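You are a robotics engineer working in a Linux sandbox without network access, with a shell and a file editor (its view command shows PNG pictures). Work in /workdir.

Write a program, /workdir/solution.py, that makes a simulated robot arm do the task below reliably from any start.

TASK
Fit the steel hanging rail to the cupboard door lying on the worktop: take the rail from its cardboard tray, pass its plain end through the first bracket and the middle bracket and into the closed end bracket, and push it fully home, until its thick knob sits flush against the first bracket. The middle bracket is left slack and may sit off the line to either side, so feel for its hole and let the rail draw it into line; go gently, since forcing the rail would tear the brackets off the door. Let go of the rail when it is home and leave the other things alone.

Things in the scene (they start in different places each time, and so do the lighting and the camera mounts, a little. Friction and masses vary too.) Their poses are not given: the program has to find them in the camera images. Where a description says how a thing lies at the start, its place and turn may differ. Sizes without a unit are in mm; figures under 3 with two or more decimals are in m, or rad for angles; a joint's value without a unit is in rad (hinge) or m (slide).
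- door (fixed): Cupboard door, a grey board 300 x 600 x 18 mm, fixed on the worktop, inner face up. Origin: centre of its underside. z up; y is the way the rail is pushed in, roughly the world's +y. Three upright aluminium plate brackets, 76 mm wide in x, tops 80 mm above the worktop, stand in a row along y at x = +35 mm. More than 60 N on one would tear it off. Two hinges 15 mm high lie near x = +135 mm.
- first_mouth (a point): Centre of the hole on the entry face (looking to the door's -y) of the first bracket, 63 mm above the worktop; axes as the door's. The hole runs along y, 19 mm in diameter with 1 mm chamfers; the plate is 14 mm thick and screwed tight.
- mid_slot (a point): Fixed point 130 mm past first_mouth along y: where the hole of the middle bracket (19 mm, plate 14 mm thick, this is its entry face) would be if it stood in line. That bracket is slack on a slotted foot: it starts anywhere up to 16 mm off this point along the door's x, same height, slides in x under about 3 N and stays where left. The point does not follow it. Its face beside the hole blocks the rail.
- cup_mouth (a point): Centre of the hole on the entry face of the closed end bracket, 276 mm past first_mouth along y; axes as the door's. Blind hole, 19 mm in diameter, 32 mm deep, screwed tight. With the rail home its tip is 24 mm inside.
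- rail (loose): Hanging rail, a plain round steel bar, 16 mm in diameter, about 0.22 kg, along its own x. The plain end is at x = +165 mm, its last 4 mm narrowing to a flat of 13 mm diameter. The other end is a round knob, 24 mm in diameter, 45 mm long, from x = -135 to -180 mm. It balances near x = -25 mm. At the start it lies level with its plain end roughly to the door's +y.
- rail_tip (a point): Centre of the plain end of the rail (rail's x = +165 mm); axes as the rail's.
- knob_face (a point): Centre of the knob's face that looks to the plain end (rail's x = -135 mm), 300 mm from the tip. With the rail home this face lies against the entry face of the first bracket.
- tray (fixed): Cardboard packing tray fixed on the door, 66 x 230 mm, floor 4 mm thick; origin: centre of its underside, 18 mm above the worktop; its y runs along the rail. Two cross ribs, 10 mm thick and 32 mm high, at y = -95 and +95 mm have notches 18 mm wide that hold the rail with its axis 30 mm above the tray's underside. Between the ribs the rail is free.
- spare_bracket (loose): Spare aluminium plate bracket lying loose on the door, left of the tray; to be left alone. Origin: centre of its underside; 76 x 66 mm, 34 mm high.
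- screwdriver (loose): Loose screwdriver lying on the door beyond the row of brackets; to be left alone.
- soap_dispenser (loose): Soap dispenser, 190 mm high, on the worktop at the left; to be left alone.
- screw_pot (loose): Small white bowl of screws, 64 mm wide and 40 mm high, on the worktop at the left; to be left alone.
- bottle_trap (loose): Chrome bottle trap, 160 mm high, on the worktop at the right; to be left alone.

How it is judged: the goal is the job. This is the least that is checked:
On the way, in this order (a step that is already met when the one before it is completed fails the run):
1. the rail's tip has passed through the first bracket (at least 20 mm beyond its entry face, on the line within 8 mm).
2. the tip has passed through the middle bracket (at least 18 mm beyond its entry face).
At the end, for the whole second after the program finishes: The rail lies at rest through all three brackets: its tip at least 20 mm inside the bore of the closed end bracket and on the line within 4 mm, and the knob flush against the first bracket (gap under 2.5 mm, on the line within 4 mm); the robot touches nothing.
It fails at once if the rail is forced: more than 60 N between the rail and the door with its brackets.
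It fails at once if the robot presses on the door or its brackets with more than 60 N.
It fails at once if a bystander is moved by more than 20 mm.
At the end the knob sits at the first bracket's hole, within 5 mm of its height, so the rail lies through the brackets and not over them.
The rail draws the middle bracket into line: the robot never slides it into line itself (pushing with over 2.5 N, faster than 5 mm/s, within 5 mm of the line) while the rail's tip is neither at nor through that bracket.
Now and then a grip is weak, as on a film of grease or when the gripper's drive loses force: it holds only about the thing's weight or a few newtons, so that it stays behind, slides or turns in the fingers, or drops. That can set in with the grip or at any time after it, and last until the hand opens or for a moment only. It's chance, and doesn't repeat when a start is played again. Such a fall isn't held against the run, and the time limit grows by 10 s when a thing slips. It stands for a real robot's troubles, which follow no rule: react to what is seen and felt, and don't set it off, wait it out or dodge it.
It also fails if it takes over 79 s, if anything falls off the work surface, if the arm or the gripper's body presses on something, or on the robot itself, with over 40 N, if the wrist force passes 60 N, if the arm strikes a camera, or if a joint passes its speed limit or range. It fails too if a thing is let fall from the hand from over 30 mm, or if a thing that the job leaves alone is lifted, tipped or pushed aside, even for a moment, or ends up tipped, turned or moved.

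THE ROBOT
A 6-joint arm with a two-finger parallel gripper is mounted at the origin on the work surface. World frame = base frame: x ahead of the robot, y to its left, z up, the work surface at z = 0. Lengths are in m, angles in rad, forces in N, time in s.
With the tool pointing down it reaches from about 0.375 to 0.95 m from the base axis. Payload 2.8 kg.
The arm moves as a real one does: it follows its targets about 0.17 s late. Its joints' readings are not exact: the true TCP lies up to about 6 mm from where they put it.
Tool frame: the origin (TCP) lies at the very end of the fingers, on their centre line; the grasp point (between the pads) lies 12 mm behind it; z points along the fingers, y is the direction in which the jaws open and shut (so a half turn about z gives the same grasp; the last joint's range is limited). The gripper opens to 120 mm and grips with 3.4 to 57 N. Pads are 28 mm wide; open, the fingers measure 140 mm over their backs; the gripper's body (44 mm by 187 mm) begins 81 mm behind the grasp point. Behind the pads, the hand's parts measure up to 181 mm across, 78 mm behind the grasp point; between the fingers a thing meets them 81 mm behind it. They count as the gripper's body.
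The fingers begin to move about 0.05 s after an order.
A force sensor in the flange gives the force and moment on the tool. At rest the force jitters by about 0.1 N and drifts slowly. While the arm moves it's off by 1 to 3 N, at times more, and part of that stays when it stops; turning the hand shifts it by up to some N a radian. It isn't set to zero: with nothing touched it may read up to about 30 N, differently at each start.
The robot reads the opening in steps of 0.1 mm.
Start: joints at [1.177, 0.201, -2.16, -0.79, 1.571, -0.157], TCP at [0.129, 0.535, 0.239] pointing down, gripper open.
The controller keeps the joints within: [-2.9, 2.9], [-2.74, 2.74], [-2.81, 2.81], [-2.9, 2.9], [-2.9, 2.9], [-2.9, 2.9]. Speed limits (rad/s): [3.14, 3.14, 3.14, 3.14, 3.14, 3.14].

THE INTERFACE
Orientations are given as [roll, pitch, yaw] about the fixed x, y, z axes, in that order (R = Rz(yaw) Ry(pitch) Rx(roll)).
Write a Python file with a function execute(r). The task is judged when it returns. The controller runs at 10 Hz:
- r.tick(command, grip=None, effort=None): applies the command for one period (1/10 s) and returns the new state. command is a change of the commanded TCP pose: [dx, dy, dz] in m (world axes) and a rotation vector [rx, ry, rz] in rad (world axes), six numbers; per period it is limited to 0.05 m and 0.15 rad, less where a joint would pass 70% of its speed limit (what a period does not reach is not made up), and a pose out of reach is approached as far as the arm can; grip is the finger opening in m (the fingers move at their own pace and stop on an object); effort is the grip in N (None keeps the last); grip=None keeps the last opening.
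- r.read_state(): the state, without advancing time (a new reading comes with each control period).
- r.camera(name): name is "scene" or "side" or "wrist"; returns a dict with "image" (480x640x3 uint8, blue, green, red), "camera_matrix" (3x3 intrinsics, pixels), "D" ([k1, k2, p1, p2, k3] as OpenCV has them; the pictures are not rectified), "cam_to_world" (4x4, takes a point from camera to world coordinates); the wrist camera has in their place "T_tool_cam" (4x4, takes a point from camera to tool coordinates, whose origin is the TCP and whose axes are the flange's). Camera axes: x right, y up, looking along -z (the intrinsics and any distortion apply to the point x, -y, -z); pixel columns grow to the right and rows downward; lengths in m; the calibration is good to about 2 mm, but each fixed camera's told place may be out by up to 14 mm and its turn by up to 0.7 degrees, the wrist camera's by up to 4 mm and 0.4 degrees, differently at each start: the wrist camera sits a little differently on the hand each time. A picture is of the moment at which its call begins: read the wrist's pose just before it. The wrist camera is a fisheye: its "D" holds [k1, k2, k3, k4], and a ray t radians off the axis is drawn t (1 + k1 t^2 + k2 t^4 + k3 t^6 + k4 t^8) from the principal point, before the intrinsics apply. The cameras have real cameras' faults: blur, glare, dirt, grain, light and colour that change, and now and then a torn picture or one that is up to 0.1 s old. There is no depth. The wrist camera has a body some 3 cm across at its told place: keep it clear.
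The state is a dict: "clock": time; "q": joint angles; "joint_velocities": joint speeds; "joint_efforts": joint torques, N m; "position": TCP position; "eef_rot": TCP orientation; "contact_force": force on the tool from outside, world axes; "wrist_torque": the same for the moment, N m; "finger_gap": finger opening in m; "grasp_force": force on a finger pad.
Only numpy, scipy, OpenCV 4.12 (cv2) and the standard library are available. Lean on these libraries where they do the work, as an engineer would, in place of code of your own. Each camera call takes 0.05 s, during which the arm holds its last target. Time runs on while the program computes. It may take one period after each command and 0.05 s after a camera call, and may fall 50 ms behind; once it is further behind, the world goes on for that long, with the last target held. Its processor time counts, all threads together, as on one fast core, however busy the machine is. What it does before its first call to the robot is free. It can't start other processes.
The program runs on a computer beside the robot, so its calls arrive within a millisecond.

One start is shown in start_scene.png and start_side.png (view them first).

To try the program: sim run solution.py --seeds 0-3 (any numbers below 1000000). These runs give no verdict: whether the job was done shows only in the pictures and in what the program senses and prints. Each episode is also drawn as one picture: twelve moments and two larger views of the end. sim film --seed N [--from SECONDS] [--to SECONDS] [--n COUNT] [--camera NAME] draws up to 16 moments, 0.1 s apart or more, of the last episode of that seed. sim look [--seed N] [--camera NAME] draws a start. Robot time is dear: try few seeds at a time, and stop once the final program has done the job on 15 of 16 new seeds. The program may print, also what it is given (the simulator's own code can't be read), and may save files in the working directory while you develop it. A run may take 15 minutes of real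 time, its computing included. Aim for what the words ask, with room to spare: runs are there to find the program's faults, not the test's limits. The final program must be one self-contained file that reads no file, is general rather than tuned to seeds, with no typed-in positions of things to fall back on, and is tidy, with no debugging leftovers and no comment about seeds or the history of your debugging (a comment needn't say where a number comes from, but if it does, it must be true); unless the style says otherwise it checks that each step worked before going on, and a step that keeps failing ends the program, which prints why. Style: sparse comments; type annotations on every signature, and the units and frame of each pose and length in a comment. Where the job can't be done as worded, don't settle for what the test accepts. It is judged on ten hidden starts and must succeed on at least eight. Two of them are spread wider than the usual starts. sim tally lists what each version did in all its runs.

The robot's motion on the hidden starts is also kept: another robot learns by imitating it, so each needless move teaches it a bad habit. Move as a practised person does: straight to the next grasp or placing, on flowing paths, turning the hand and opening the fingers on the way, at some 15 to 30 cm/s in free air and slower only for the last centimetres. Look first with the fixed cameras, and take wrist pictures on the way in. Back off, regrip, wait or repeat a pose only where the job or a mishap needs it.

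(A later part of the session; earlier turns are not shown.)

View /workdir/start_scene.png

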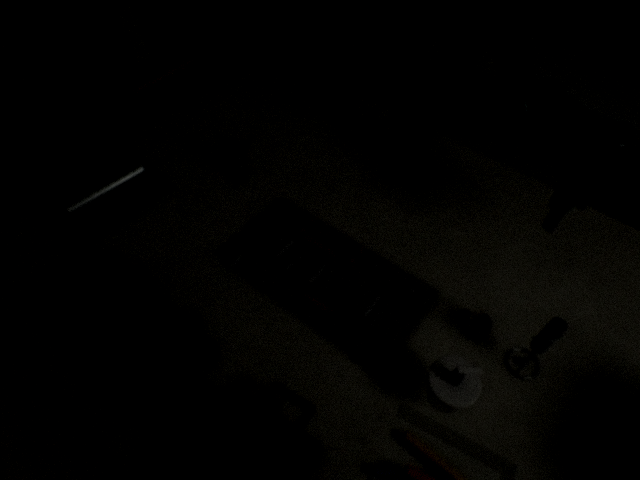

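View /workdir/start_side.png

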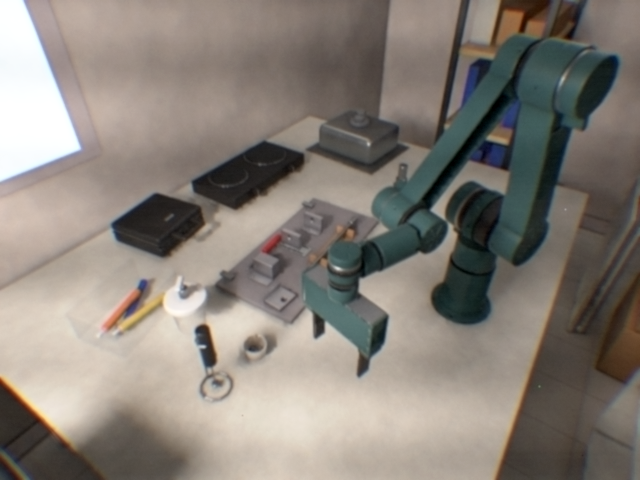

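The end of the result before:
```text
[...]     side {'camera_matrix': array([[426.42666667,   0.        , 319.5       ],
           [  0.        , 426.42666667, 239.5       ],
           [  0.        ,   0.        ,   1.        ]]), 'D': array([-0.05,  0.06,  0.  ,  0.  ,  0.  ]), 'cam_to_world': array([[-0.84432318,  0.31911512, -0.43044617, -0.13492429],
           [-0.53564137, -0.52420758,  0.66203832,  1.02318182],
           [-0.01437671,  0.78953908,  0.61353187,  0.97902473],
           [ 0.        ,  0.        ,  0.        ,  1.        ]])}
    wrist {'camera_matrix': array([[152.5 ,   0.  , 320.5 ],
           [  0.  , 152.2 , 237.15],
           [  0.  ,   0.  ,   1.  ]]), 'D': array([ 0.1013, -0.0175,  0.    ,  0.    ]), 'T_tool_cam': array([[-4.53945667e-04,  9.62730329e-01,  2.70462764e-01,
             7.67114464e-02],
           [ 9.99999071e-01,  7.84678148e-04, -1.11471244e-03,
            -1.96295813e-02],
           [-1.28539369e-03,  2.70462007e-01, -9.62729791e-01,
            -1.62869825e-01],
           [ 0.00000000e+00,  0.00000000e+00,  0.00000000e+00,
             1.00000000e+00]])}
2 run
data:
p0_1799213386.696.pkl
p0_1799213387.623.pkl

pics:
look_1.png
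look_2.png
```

```bash
cd /workdir; cat > v0.py <<'E'
import pickle,glob,cv2,numpy as np
rows=[]
for f in sorted(glob.glob('data/p0*')):
    d=pickle.load(open(f,'rb'))
    s=np.mean([x['image'] for x in d['scene']],0); s=(np.clip(s/np.percentile(s,99),0,1)**.7*255).astype(np.uint8)
    rows.append(np.hstack([s,d['side'][0]['image'],d['wrist'][0]['image']]))
cv2.imwrite('pics/a.png',np.vstack(rows))
E
python3 v0.py
```

View /workdir/pics/a.png

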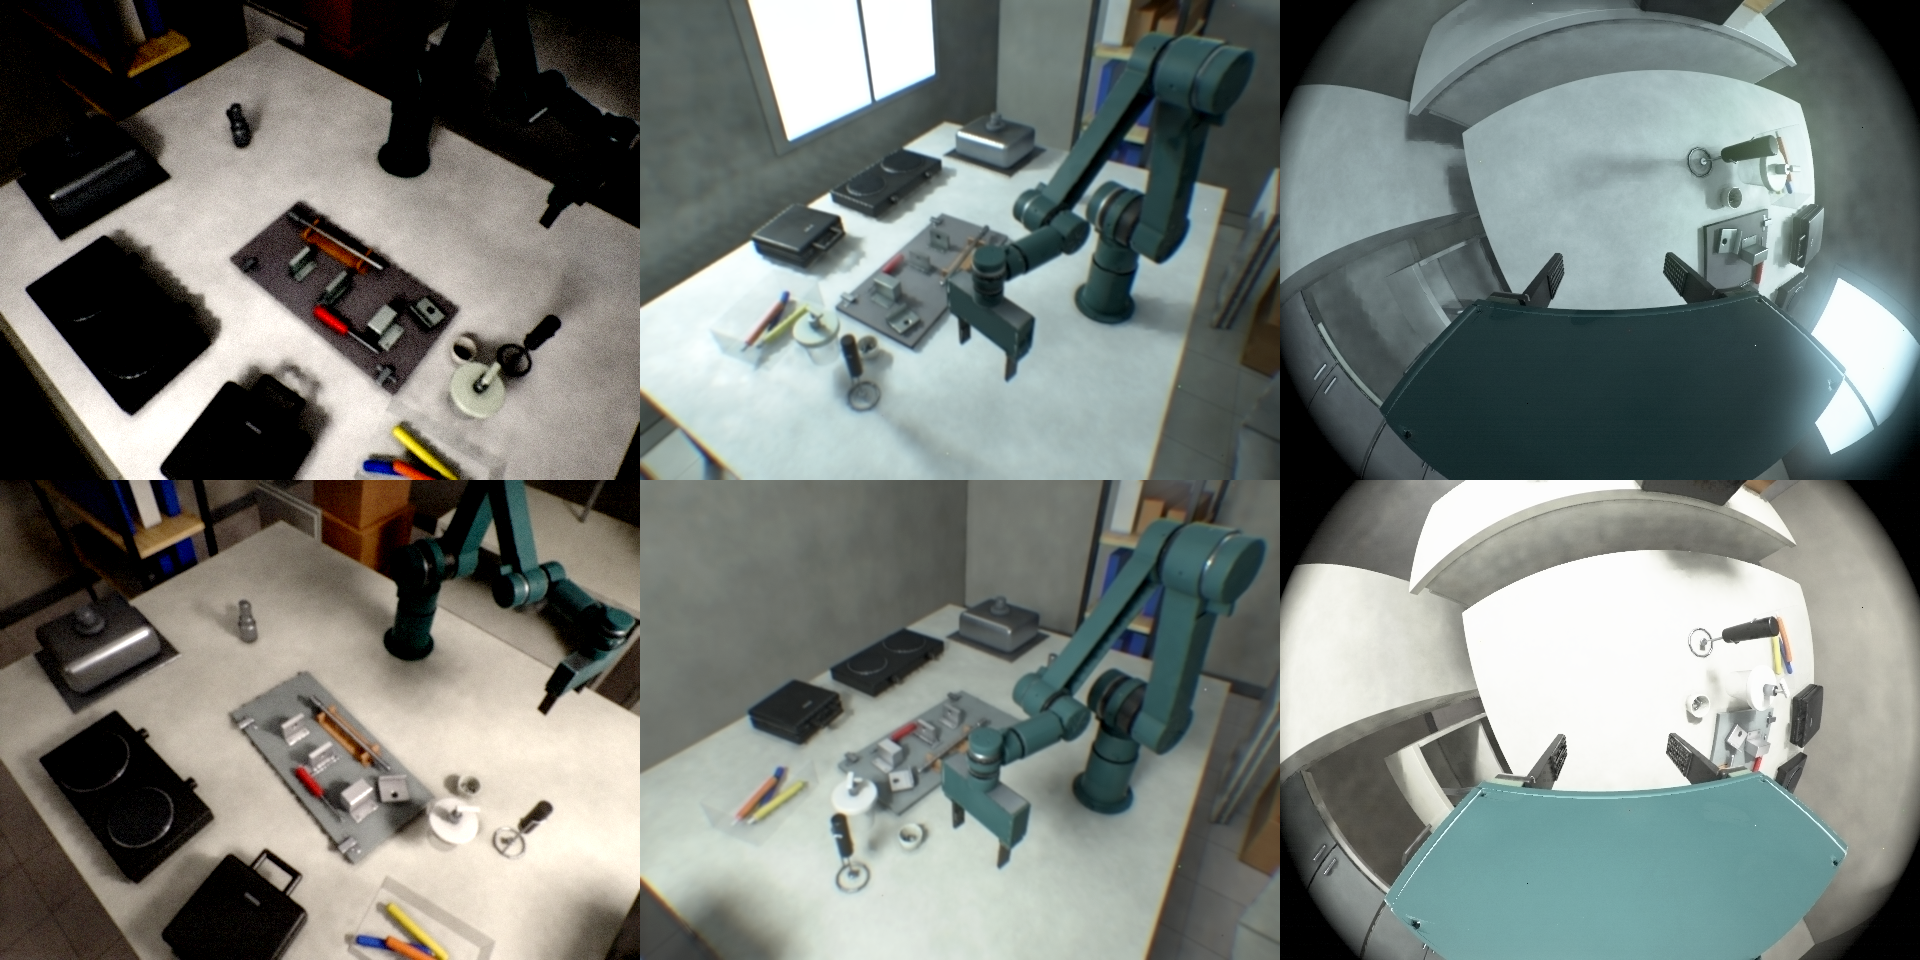

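```bash
cd /workdir; cat > v1.py <<'E'
import pickle,glob,cv2,numpy as np
def proj(c,P):
    T=c['cam_to_world'];p=(P-T[:3,3])@T[:3,:3]; x=p[...,0]/-p[...,2]; y=p[...,1]/p[...,2]
    r2=x*x+y*y;D=c['D'];f=1+D[0]*r2+D[1]*r2*r2;K=c['camera_matrix']
    return np.stack([K[0,0]*x*f+K[0,2],K[1,1]*y*f+K[1,2]],-1).astype(np.float32)
X,Y=np.meshgrid(np.arange(0.1,0.9,.00125),np.arange(.55,-.55,-.00125))
P=np.stack([X,Y,X*0+.018],-1)
rows=[]
for f in sorted(glob.glob('data/p0*')):
    d=pickle.load(open(f,'rb'))
    for n in('scene','side'):
        s=np.mean([x['image'] for x in d[n]],0); s=(np.clip(s/np.percentile(s,99),0,1)**.7*255).astype(np.uint8)
        m=proj(d[n][0],P);o=cv2.remap(s,m[...,0],m[...,1],cv2.INTER_CUBIC)
        o[40::80,::4]=(0,255,0);o[::4,::80]=(0,255,0)
        rows.append(o)
cv2.imwrite('pics/a.png',np.hstack(rows))
E
python3 v1.py
```

View /workdir/pics/a.png

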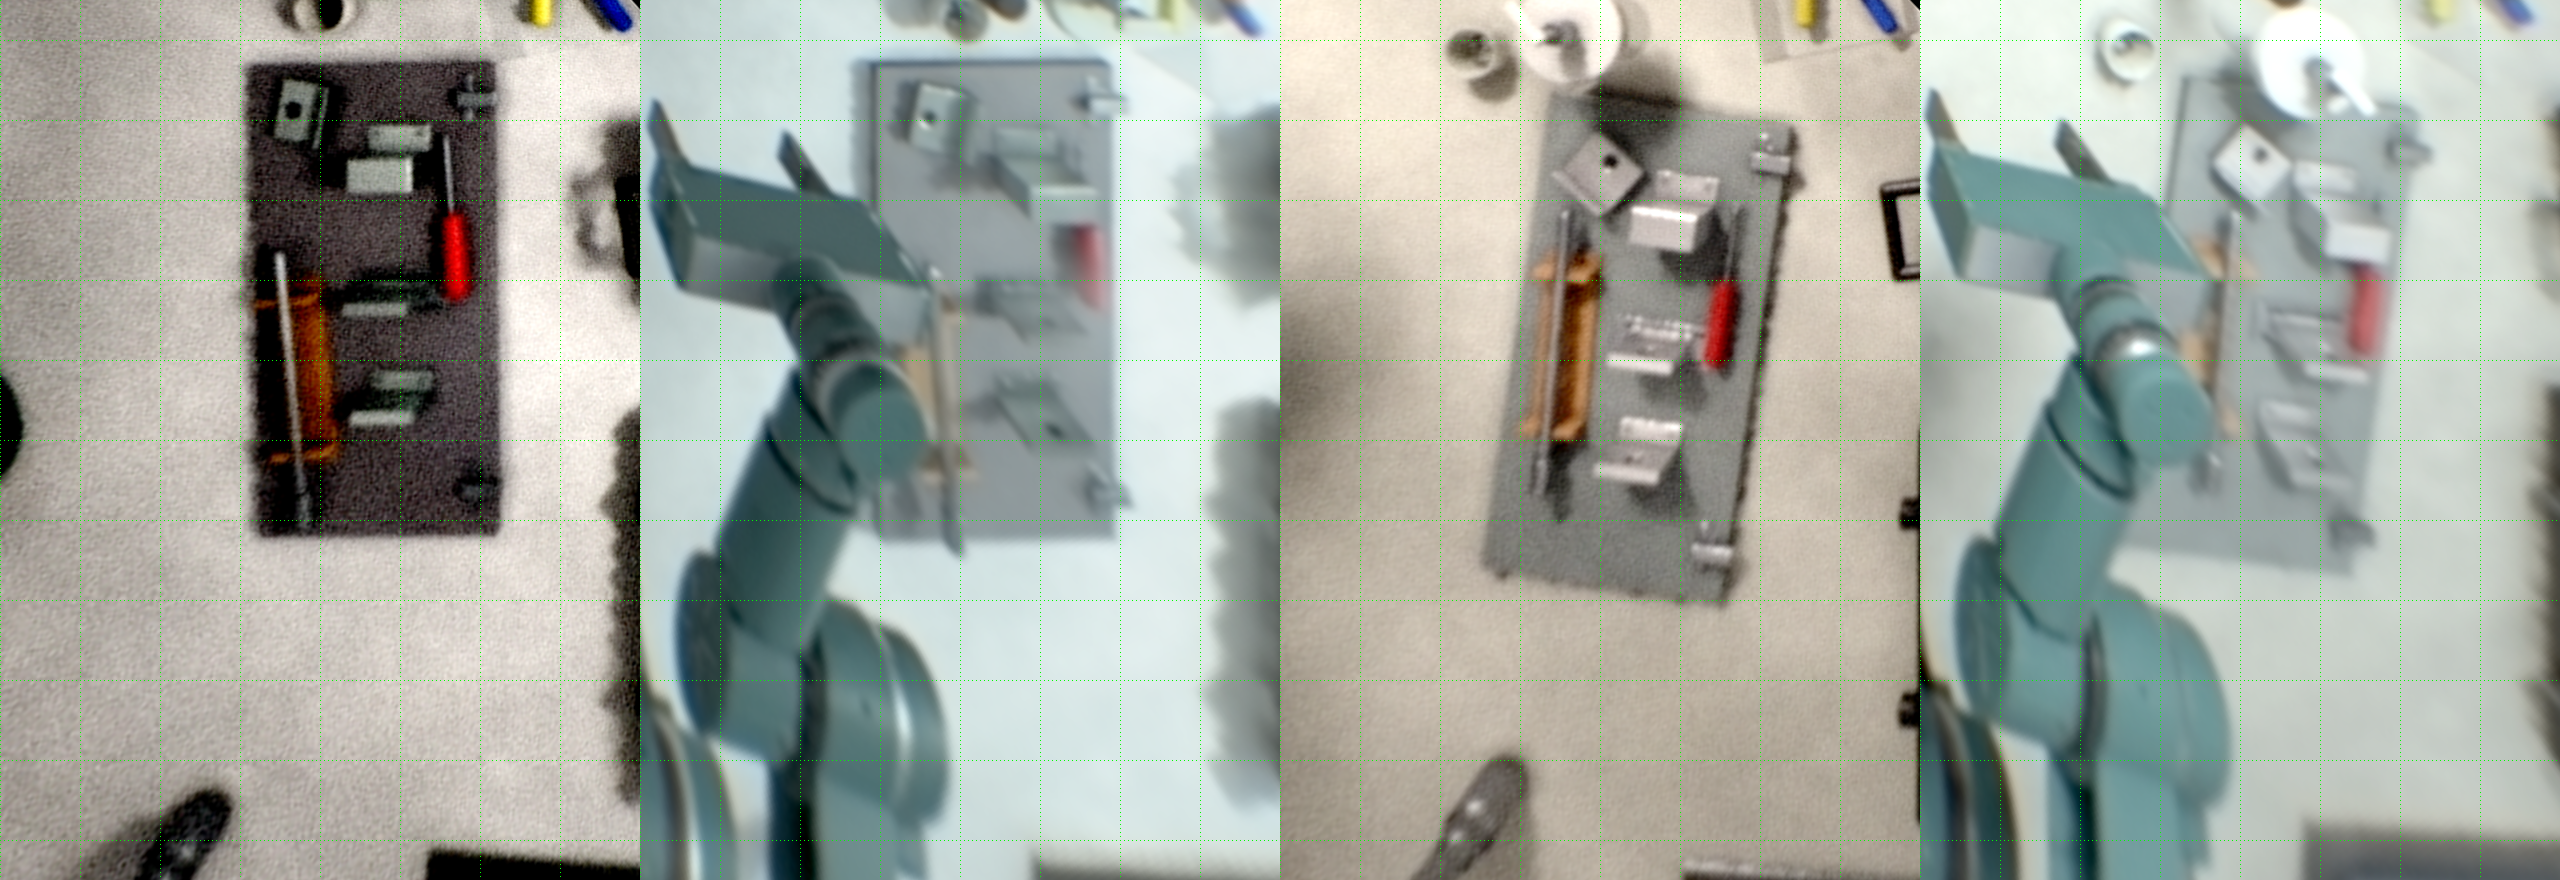

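```bash
cd /workdir; cat > coarse.py <<'E'
import numpy as np, cv2
def proj(c,P):
    T=c['cam_to_world'];p=(P-T[:3,3])@T[:3,:3]; x=p[...,0]/-p[...,2]; y=p[...,1]/p[...,2]
    r2=x*x+y*y;D=c['D'];f=1+D[0]*r2+D[1]*r2*r2;K=c['camera_matrix']
    return np.stack([K[0,0]*x*f+K[0,2],K[1,1]*y*f+K[1,2]],-1).astype(np.float32)
def find_door(cams):
    res=.005;n=280;c0=np.array([.62,.08])
    a=(np.arange(n)-(n-1)/2)*res
    X,Y=np.meshgrid(a+c0[0],a+c0[1]);P=np.stack([X,Y,X*0+.012],-1)
    tops=[]
    for c in cams:
        g=cv2.GaussianBlur(c['image'].astype(np.float32).mean(2),(0,0),1.2)
        m=proj(c,P);t=cv2.remap(g,m[...,0],m[...,1],cv2.INTER_LINEAR,borderMode=cv2.BORDER_REPLICATE)
        tops.append(np.log(t+.15*np.median(t)+.3))
    best=[]
    for yaw in np.radians(np.arange(-36,37,2)):
        M=cv2.getRotationMatrix2D(((n-1)/2,(n-1)/2),np.degrees(yaw),1)
        S=0
        for t in tops:
            w=cv2.warpAffine(t,M,(n,n),borderMode=cv2.BORDER_REPLICATE)
            gx=np.tanh((np.roll(w,-2,1)-np.roll(w,2,1))/.15);gy=np.tanh((np.roll(w,-2,0)-np.roll(w,2,0))/.15)
            gx=cv2.blur(gx,(1,120));gy=cv2.blur(gy,(60,1))
            s=(np.roll(gx,-30,1)-np.roll(gx,30,1)+np.roll(gy,-60,0)-np.roll(gy,60,0))/4
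            S=S+cv2.blur(s,(3,3))
        S=S[80:-80,90:-90];i,j=np.unravel_index(S.argmax(),S.shape)
        u=np.array([a[j+90],a[i+80]]);R=np.array([[np.cos(yaw),-np.sin(yaw)],[np.sin(yaw),np.cos(yaw)]])
        best.append((S.max(),*(c0+R@u),yaw))
    return max(best)
if __name__=='__main__':
    import pickle,glob,time
    for f in sorted(glob.glob('data/p0*')):
        d=pickle.load(open(f,'rb'));t=time.process_time()
        print(find_door([d['scene'][0],d['side'][0]]),time.process_time()-t,find_door([d['scene'][0]]),find_door([d['side'][0]]))
E
python3 coarse.py
cat > survey_tail.py <<'E'
import pickle,time
from scipy.spatial.transform import Rotation as Ro
def execute(r):
    out={'s':r.read_state(),'w':[],'log':[]}
    for n in ('scene','side'): out[n]=[r.camera(n) for _ in range(2)]
    sc,x,y,yaw=find_door([out['scene'][0],out['side'][0]]);out['door']=(x,y,yaw);print(sc,x,y,yaw)
    s=r.read_state();cp=s['position'].copy();cR=Ro.from_euler('xyz',s['eef_rot'])
    Rd=Ro.from_euler('z',yaw)
    def snap(tag):
        s=r.read_state();c=r.camera('wrist');c['s']=s;c['tag']=tag;out['w'].append(c)
    def go(p,T,dy=0):
        nonlocal cp,cR
        p=Rd.apply(p)+[x,y,0];R=Ro.from_euler('xyz',[np.pi,0,yaw+np.pi/2+dy])
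        n=int(T*10);d=p-cp;w=(R*cR.inv()).as_rotvec();u=np.linspace(0,1,n+1);u=np.diff(u*u*(3-2*u))
        for i,k in enumerate(u):
            s=r.tick(np.r_[d*k,w*k]);out['log'].append((cp+d*u[:i+1].sum(),s))
            if i==int(n*.8):snap('move')
        cp=p;cR=R
        for i in range(5):s=r.tick(np.zeros(6));out['log'].append((cp,s))
        snap('still')
    go([-.09,-.1,.25],2.8)
    go([-.09,-.12,.13],1.0)
    go([.035,-.32,.11],1.3)
    go([.035,-.2,.11],.8)
    go([.035,-.03,.12],1.)
    pickle.dump(out,open(f'data/p1_{x:.3f}_{y:.3f}.pkl','wb'))
E
(sed '/^if __name__/,$d' coarse.py; cat survey_tail.py) > probe1.py
```

```text
(np.float32(1.6023672), np.float64(0.5505022082999882), np.float64(0.17789053554262418), np.float64(0.06981317007977318)) 0.17684329399999998 (np.float32(0.99686253), np.float64(0.5625), np.float64(0.1775), np.float64(0.0)) (np.float32(0.71501696), np.float64(0.5391445099775263), np.float64(0.174735894639918), np.float64(0.03490658503988659))
(np.float32(0.950308), np.float64(0.5609055242225205), np.float64(0.13357558149553664), np.float64(-0.17453292519943295)) 0.06652933399999994 (np.float32(0.6897483), np.float64(0.5574325606691819), np.float64(0.11387942643529247), np.float64(-0.17453292519943295)) (np.float32(0.51823825), np.float64(0.5357067914418082), np.float64(0.1448625854477385), np.float64(-0.13962634015954636))
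```

```bash
cd /workdir; sed -i "s/find_door(\[out\['scene'\]\[0\],out\['side'\]\[0\]\])/find_door([out['scene'][0]])/" probe1.py; sim run probe1.py --seeds 0-3; ls pics data
cat > v2.py <<'E'
import pickle,glob,cv2,numpy as np
rows=[]
for f in sorted(glob.glob('data/p1*')):
    d=pickle.load(open(f,'rb'))
    rows.append(np.hstack([c['image'][:360,80:560] for c in d['w'] if c['tag']=='still']))
cv2.imwrite('pics/a.png',np.vstack(rows))
E
python3 v2.py
```

View /workdir/pics/a.png

```text
seed 0: ran (11.4 s)
  peaks (forces smoothed over 0.04 s; joint_speed as a share of its limit): {'wrist_N': 1.52, 'joint_speed': 0.27}
  printed:
    0.6897483 0.5574325606691819 0.11387942643529247 -0.17453292519943295
seed 1: ran (11.4 s)
  peaks (forces smoothed over 0.04 s; joint_speed as a share of its limit): {'wrist_N': 1.52, 'joint_speed': 0.27}
  printed:
    0.99686253 0.5625 0.1775 0.0
seed 2: ran (11.4 s)
  peaks (forces smoothed over 0.04 s; joint_speed as a share of its limit): {'wrist_N': 1.51, 'joint_speed': 0.28}
  printed:
    0.98944426 0.5696497272386366 0.16079201713570662 0.03490658503988659
seed 3: ran (11.4 s)
  peaks (forces smoothed over 0.04 s; joint_speed as a share of its limit): {'wrist_N': 1.61, 'joint_speed': 0.38}
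  printed:
    0.76650643 0.6530669468710903 0.00638561944412977 0.13962634015954636
seed 0 drawn, picture: /workdir/pics/film_6_0.png
seed 1 drawn, picture: /workdir/pics/film_6_1.png
seed 2 drawn, picture: /workdir/pics/film_6_2.png
seed 3 drawn, picture: /workdir/pics/film_6_3.png
4 run
data:
p0_1799213386.696.pkl
p0_1799213387.623.pkl
p1_0.557_0.114.pkl
p1_0.562_0.177.pkl
p1_0.570_0.161.pkl
p1_0.653_0.006.pkl

pics:
a.png
film_6_0.png
film_6_1.png
film_6_2.png
film_6_3.png
look_1.png
look_2.png
```

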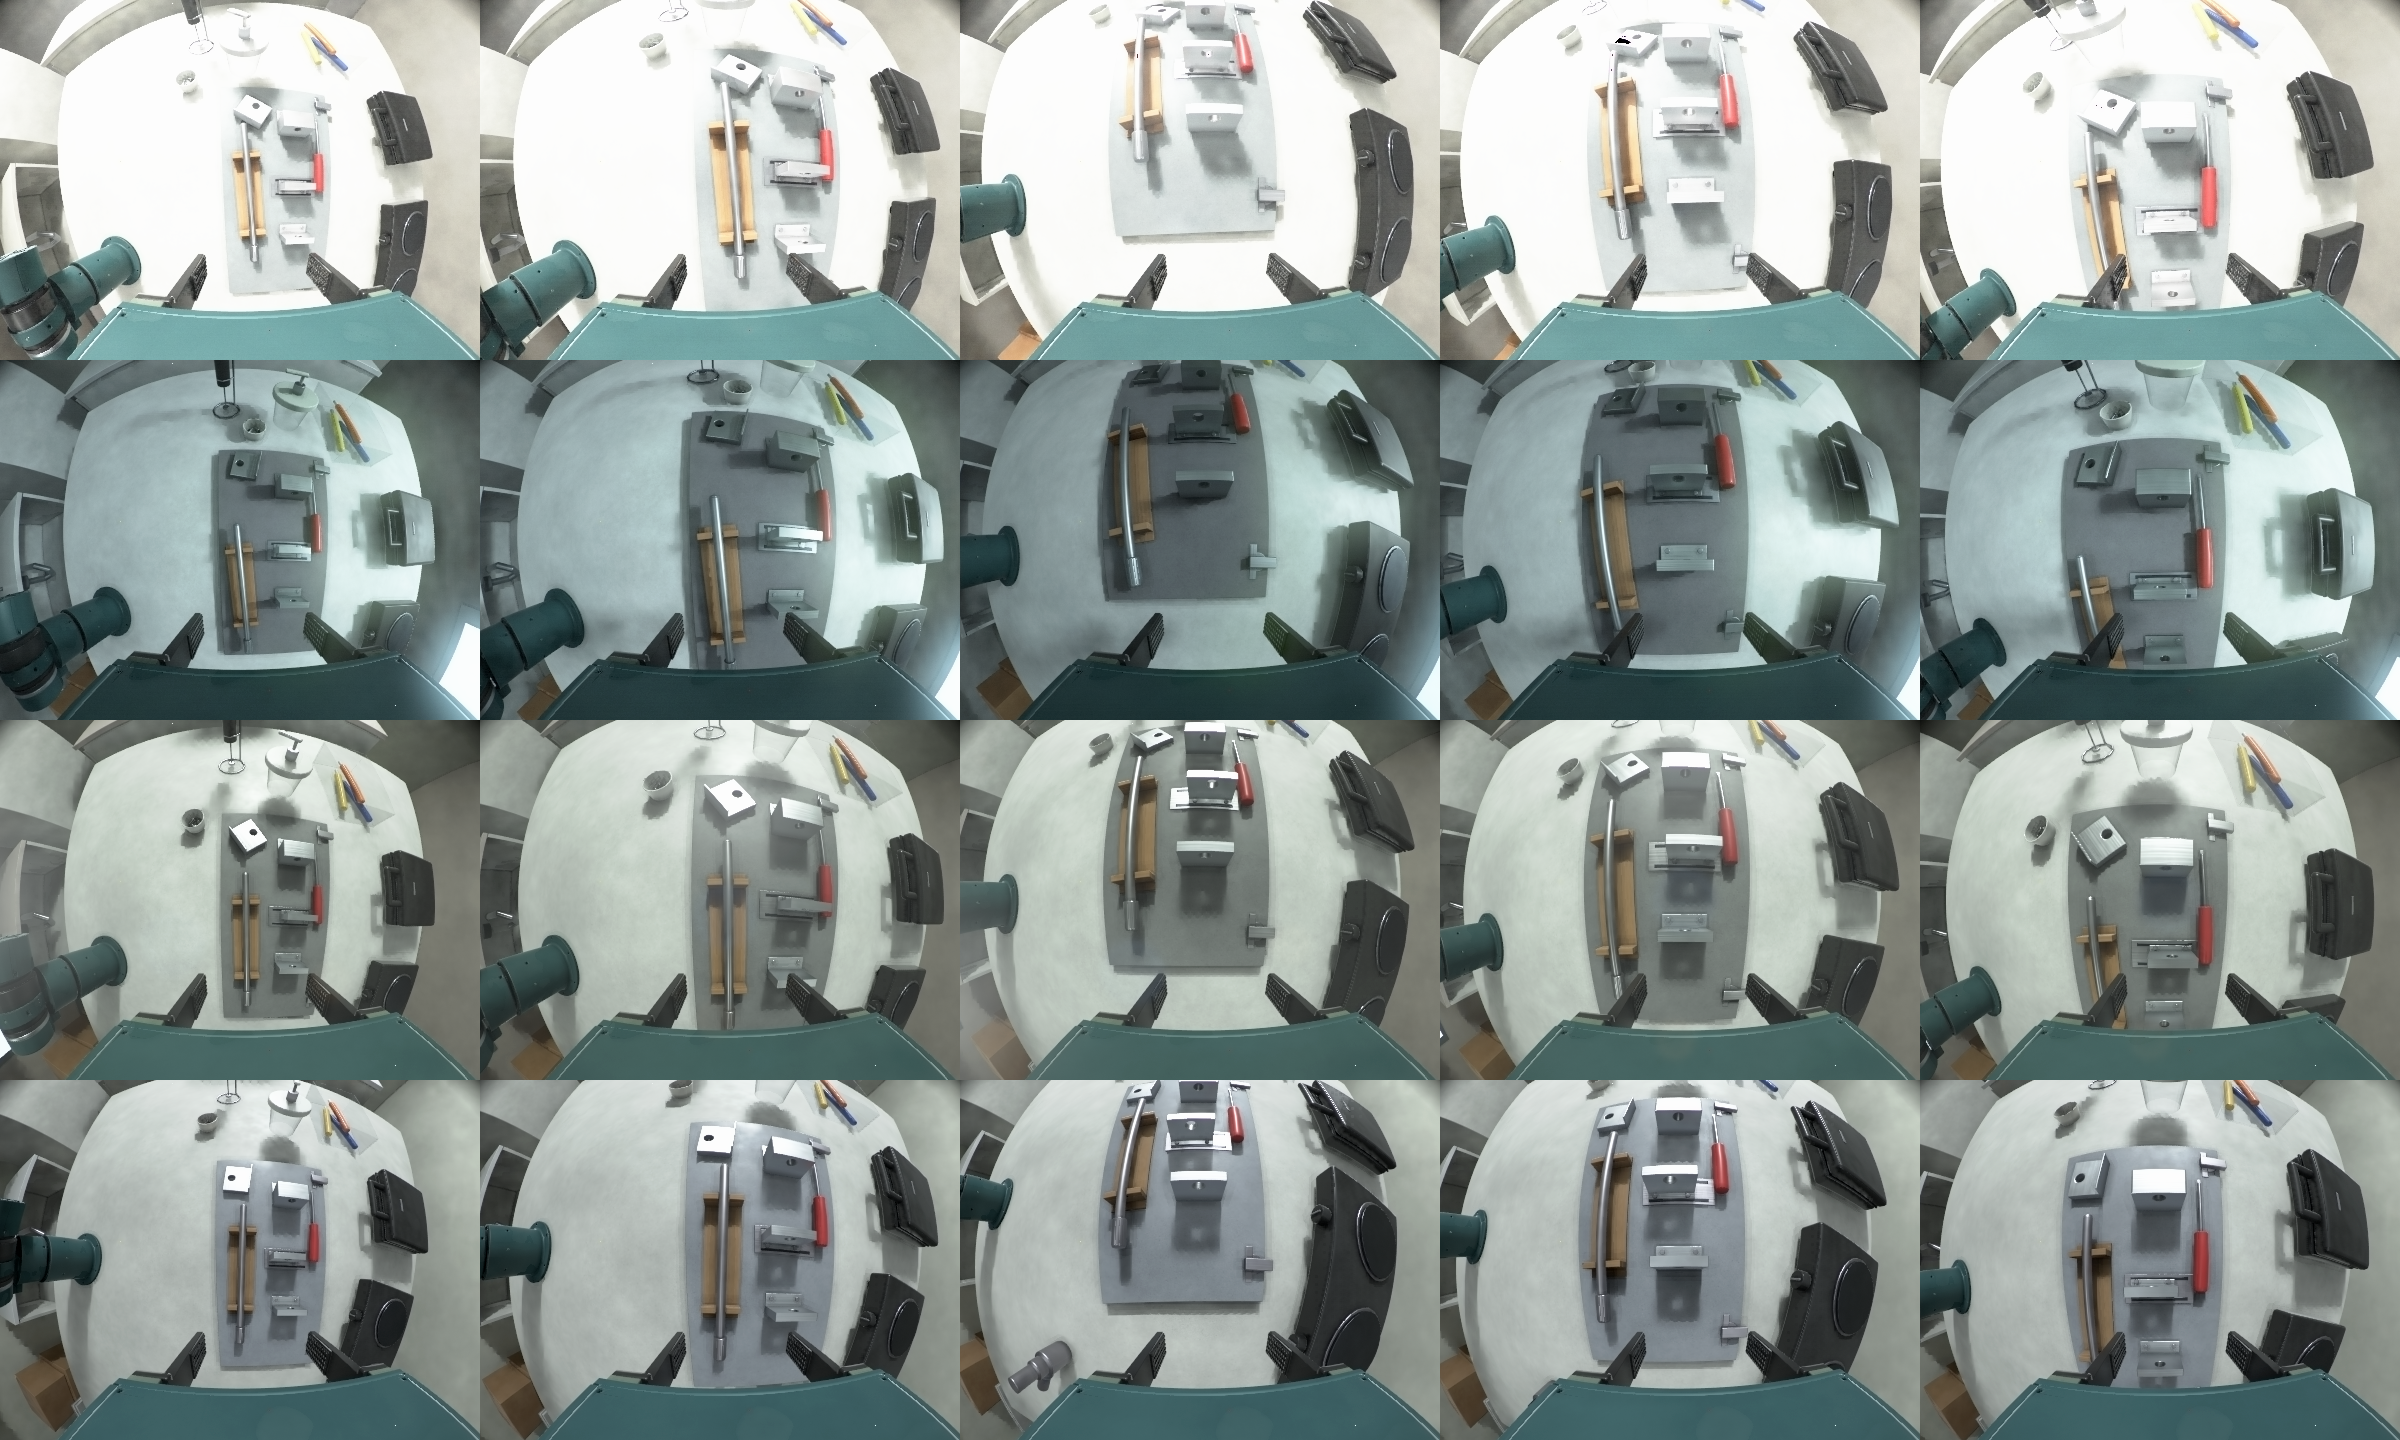

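```bash
cd /workdir; cat > v3.py <<'E'
import pickle,glob,cv2,numpy as np
rows=[]
np.set_printoptions(precision=4,suppress=True,linewidth=150)
for f in sorted(glob.glob('data/p1*'))[1:]:
    d=pickle.load(open(f,'rb'))
    st=[c for c in d['w'] if c['tag']=='still']
    rows.append(np.hstack([cv2.resize(st[k]['image'][y:y+220,200:400],None,fx=3.3,fy=3.3,interpolation=cv2.INTER_CUBIC) for k,y in((2,0),(3,20),(4,90))]))
    print(st[0]['T_tool_cam'][:3,3])
for cp,s in d['log'][::2]: print(round(s['clock'],2),cp,(s['position']-cp)*1000,s['eef_rot'],s['contact_force'],s['wrist_torque'])
cv2.imwrite('pics/a.png',np.vstack(rows))
E
python3 v3.py
```

View /workdir/pics/a.png

View /workdir/pics/film_6_3.png

```text
[ 0.0767 -0.0196 -0.1629]
[ 0.0767 -0.0196 -0.1629]
[ 0.0767 -0.0196 -0.1629]
0.3 [0.129  0.5282 0.2346] [-1.6907  2.3409 -0.0574] [-3.1398  0.0112  1.334 ] [7.9979 0.5662 0.7984] [ 0.0215 -0.1088 -0.0566]
0.5 [0.1417 0.5103 0.235 ] [-9.7564 17.6886  3.336 ] [-3.1407  0.0032  1.3406] [ 7.0906 -0.8558  1.2122] [ 0.0449 -0.073  -0.0609]
0.7 [0.1653 0.477  0.2358] [-17.048   29.3765   3.1143] [-3.141   0.0017  1.352 ] [8.4303 1.0743 1.0009] [ 0.0293 -0.0914 -0.0437]
0.9 [0.1977 0.4313 0.2369] [-23.6458  39.5117   3.21  ] [-3.1411  0.0007  1.373 ] [ 8.2652  2.4052 -0.6345] [ 0.027  -0.0795 -0.056 ]
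1.1 [0.237  0.3758 0.2383] [-28.7321  47.4892   3.3802] [ 3.1415 -0.0006  1.4013] [ 8.6147  1.0966 -0.1104] [ 0.03   -0.0723 -0.067 ]
1.3 [0.2813 0.3133 0.2398] [-31.3393  54.2034   4.6617] [ 3.137  -0.0062  1.4349] [7.8461 0.078  0.3687] [ 0.0209 -0.0757 -0.0755]
1.5 [0.3285 0.2467 0.2414] [-32.6483  58.1216   5.5053] [ 3.132  -0.0084  1.4722] [ 6.4678  0.237  -1.0204] [-0.0054 -0.0664 -0.0553]
1.7 [0.3767 0.1787 0.2431] [-33.4292  59.4682   5.6016] [ 3.1305 -0.0078  1.5112] [8.8106 0.6155 2.9589] [ 0.0108 -0.0779 -0.053 ]
1.9 [0.4239 0.1121 0.2447] [-36.4727  57.5788   4.9513] [ 3.1307 -0.006   1.5505] [ 8.0983 -1.1817 -1.3287] [-0.0134 -0.0862 -0.0582]
2.1 [0.4681 0.0497 0.2462] [-34.3345  54.6763   5.6941] [ 3.13   -0.0051  1.5889] [ 5.8967 -0.2018  1.2166] [-0.0293 -0.1032 -0.0472]
2.3 [ 0.5075 -0.0058  0.2476] [-31.032   49.1801   5.8035] [ 3.1318 -0.0045  1.6246] [ 9.7828 -0.3952  0.4534] [ 0.0002 -0.0892 -0.0662]
2.5 [ 0.5399 -0.0516  0.2487] [-25.9691  41.2913   5.9105] [ 3.1331 -0.0046  1.656 ] [ 7.7391 -0.9409  0.5407] [-0.0134 -0.1039 -0.0762]
2.75 [ 0.5635 -0.0848  0.2495] [-18.2108  28.9111   5.7073] [ 3.1348 -0.0048  1.6831] [8.4302 0.2357 0.4003] [-0.0051 -0.0752 -0.0694]
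2.95 [ 0.5762 -0.1028  0.2499] [-10.81    18.6372   5.9201] [ 3.1351 -0.0056  1.6995] [ 7.1044 -0.1474 -0.3322] [-0.0627 -0.0846 -0.0365]
3.15 [ 0.5779 -0.1052  0.25  ] [-1.1843  6.8416  4.6602] [ 3.1382 -0.0092  1.7081] [7.7656 0.063  0.7492] [-0.0351 -0.0994 -0.0626]
3.35 [ 0.5779 -0.1052  0.25  ] [1.0454 4.6517 4.0945] [ 3.1395 -0.0106  1.7106] [7.3819 0.0894 0.4974] [-0.0271 -0.0842 -0.0518]
3.55 [ 0.5779 -0.1052  0.25  ] [1.5101 4.3273 4.0443] [ 3.1397 -0.0109  1.7108] [7.2664 0.1458 0.9673] [-0.0103 -0.0683 -0.0583]
3.8 [ 0.5781 -0.1072  0.2375] [ 1.0966  5.9866 14.1937] [-3.1402 -0.0127  1.7107] [7.7311 1.0636 0.6956] [ 0.0237 -0.0505 -0.0614]
4.0 [ 0.5788 -0.1121  0.2078] [ 3.4156  7.0972 28.9311] [ 3.137  -0.0097  1.7106] [ 8.6644 -0.7233  1.852 ] [ 0.0193 -0.0739 -0.0771]
4.2 [ 0.5797 -0.118   0.1722] [ 3.0344  7.9    32.7826] [ 3.1391 -0.0107  1.7104] [9.7914 0.583  1.0515] [ 0.0175 -0.0916 -0.0512]
4.4 [ 0.5804 -0.1229  0.1425] [ 2.9161  7.1963 27.8036] [ 3.1406 -0.0116  1.7102] [ 8.2713 -0.0595  1.4093] [-0.0096 -0.0896 -0.0679]
4.65 [ 0.5806 -0.125   0.13  ] [ 2.2264  4.7062 10.114 ] [-3.1405 -0.0126  1.7099] [7.4979 0.9813 0.3779] [ 0.0012 -0.0637 -0.0539]
4.85 [ 0.5806 -0.125   0.13  ] [2.2935 4.0164 5.0578] [ 3.1397 -0.0112  1.7104] [7.4084 1.1645 0.8072] [ 0.0087 -0.0812 -0.0664]
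5.05 [ 0.5806 -0.125   0.13  ] [2.152  3.9989 4.6068] [ 3.139  -0.0107  1.7105] [7.8423 0.5795 0.8559] [ 0.0069 -0.1057 -0.0608]
5.3 [ 0.5832 -0.128   0.1297] [-0.6778  7.0382  4.4692] [ 3.1395 -0.0111  1.7107] [7.9509 0.8791 0.8   ] [ 0.0176 -0.1017 -0.0683]
5.5 [ 0.6011 -0.1494  0.1273] [-13.6984  21.3506   4.7424] [ 3.1394 -0.0111  1.7112] [ 6.8879  0.3786 -0.0755] [ 0.0318 -0.0425 -0.0514]
5.7 [ 0.6307 -0.1846  0.1234] [-21.4438  31.6848   6.5777] [ 3.1383 -0.0106  1.7108] [6.7311 2.4316 1.7732] [ 0.038  -0.0625 -0.0732]
5.9 [ 0.6652 -0.2257  0.1188] [-25.6225  36.6766   6.5913] [ 3.1389 -0.011   1.7103] [5.6592 1.473  0.4623] [ 0.0079 -0.0806 -0.0614]
6.1 [ 0.698  -0.2648  0.1145] [-24.7018  35.2788   5.6753] [ 3.1395 -0.0115  1.7098] [ 8.2667 -0.4825  0.6517] [-0.0088 -0.0932 -0.0548]
6.3 [ 0.7226 -0.2941  0.1113] [-18.6929  27.5107   3.9303] [ 3.1401 -0.012   1.7094] [7.558  0.4749 1.0132] [-0.0189 -0.1239 -0.0699]
6.55 [ 0.7323 -0.3056  0.11  ] [-6.528  12.5397  1.2273] [ 3.141  -0.0129  1.7095] [7.4624 0.7111 0.3543] [-0.0068 -0.1377 -0.0842]
6.75 [ 0.7323 -0.3056  0.11  ] [0.1611 5.2143 2.1153] [ 3.1404 -0.0125  1.7099] [8.1611 0.9482 0.8705] [-0.0016 -0.1002 -0.0541]
6.95 [ 0.7323 -0.3056  0.11  ] [1.3922 4.5589 3.4393] [ 3.1398 -0.012   1.7105] [ 6.9348  0.6212 -0.0175] [ 0.0112 -0.0769 -0.053 ]
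7.2 [ 0.7315 -0.3005  0.11  ] [ 2.3963 -0.6649  3.7713] [ 3.1396 -0.0118  1.7106] [7.1409 0.194  0.3908] [-0.0119 -0.0739 -0.058 ]
7.4 [ 0.727 -0.268  0.11 ] [  2.7226 -25.6297  -0.3471] [-3.1366 -0.0161  1.7044] [ 7.5028 -1.3841 -0.8917] [-0.104  -0.085  -0.0737]
7.6 [ 0.7208 -0.2244  0.11  ] [  6.0259 -30.9663   2.109 ] [-3.1404 -0.0137  1.709 ] [ 7.7727 -0.8112  1.446 ] [-0.0102 -0.1056 -0.0674]
7.8 [ 0.7163 -0.1919  0.11  ] [  4.9488 -21.9006   2.144 ] [-3.1397 -0.0139  1.7105] [ 7.3835 -2.4071  1.0062] [ 0.006  -0.1055 -0.0849]
8.05 [ 0.7156 -0.1868  0.11  ] [ 2.355  -0.2287  3.7624] [ 3.1404 -0.0117  1.7106] [ 8.1739 -0.5843  0.9574] [-0.002  -0.0876 -0.0719]
8.25 [ 0.7156 -0.1868  0.11  ] [1.7476 3.1067 3.9095] [ 3.1399 -0.0114  1.7098] [ 7.8989 -0.3955 -0.1191] [-0.0162 -0.0935 -0.0722]
8.45 [ 0.7156 -0.1868  0.11  ] [1.6726 3.6554 3.9407] [ 3.1398 -0.0113  1.7099] [ 7.8506 -0.7332  0.0305] [-0.0215 -0.0667 -0.075 ]
8.7 [ 0.7131 -0.1693  0.111 ] [  3.5998 -10.7084   3.1062] [ 3.1398 -0.0109  1.709 ] [ 8.0115 -0.8118  0.4358] [-0.0581 -0.1094 -0.0696]
8.9 [ 0.7072 -0.1275  0.1135] [  6.2116 -27.8686   2.1006] [ 3.1399 -0.0109  1.7094] [ 8.339  -1.64   -0.3652] [-0.056  -0.0922 -0.0641]
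9.1 [ 0.7002 -0.0777  0.1165] [  7.4866 -33.5896   1.995 ] [ 3.1397 -0.0108  1.711 ] [ 9.9052 -0.0532  0.3549] [-0.0119 -0.0873 -0.0588]
9.3 [ 0.6944 -0.036   0.119 ] [  6.6973 -27.204    2.5961] [ 3.1394 -0.0108  1.7123] [ 7.3899 -0.6093  1.8357] [ 0.0211 -0.0804 -0.0668]
9.55 [ 0.6919 -0.0185  0.12  ] [ 3.2559 -4.4246  3.8204] [ 3.1394 -0.0109  1.7128] [ 7.9309 -0.0089  1.2965] [ 0.0484 -0.0914 -0.0797]
9.75 [ 0.6919 -0.0185  0.12  ] [1.9162 2.6459 3.9899] [ 3.1398 -0.0107  1.7103] [ 8.4654 -0.3987  1.1218] [-0.0054 -0.074  -0.0779]
9.95 [ 0.6919 -0.0185  0.12  ] [1.7265 3.3385 3.9511] [ 3.14   -0.0107  1.7096] [ 8.117  -0.588   0.9314] [-0.0164 -0.0841 -0.0685]
```

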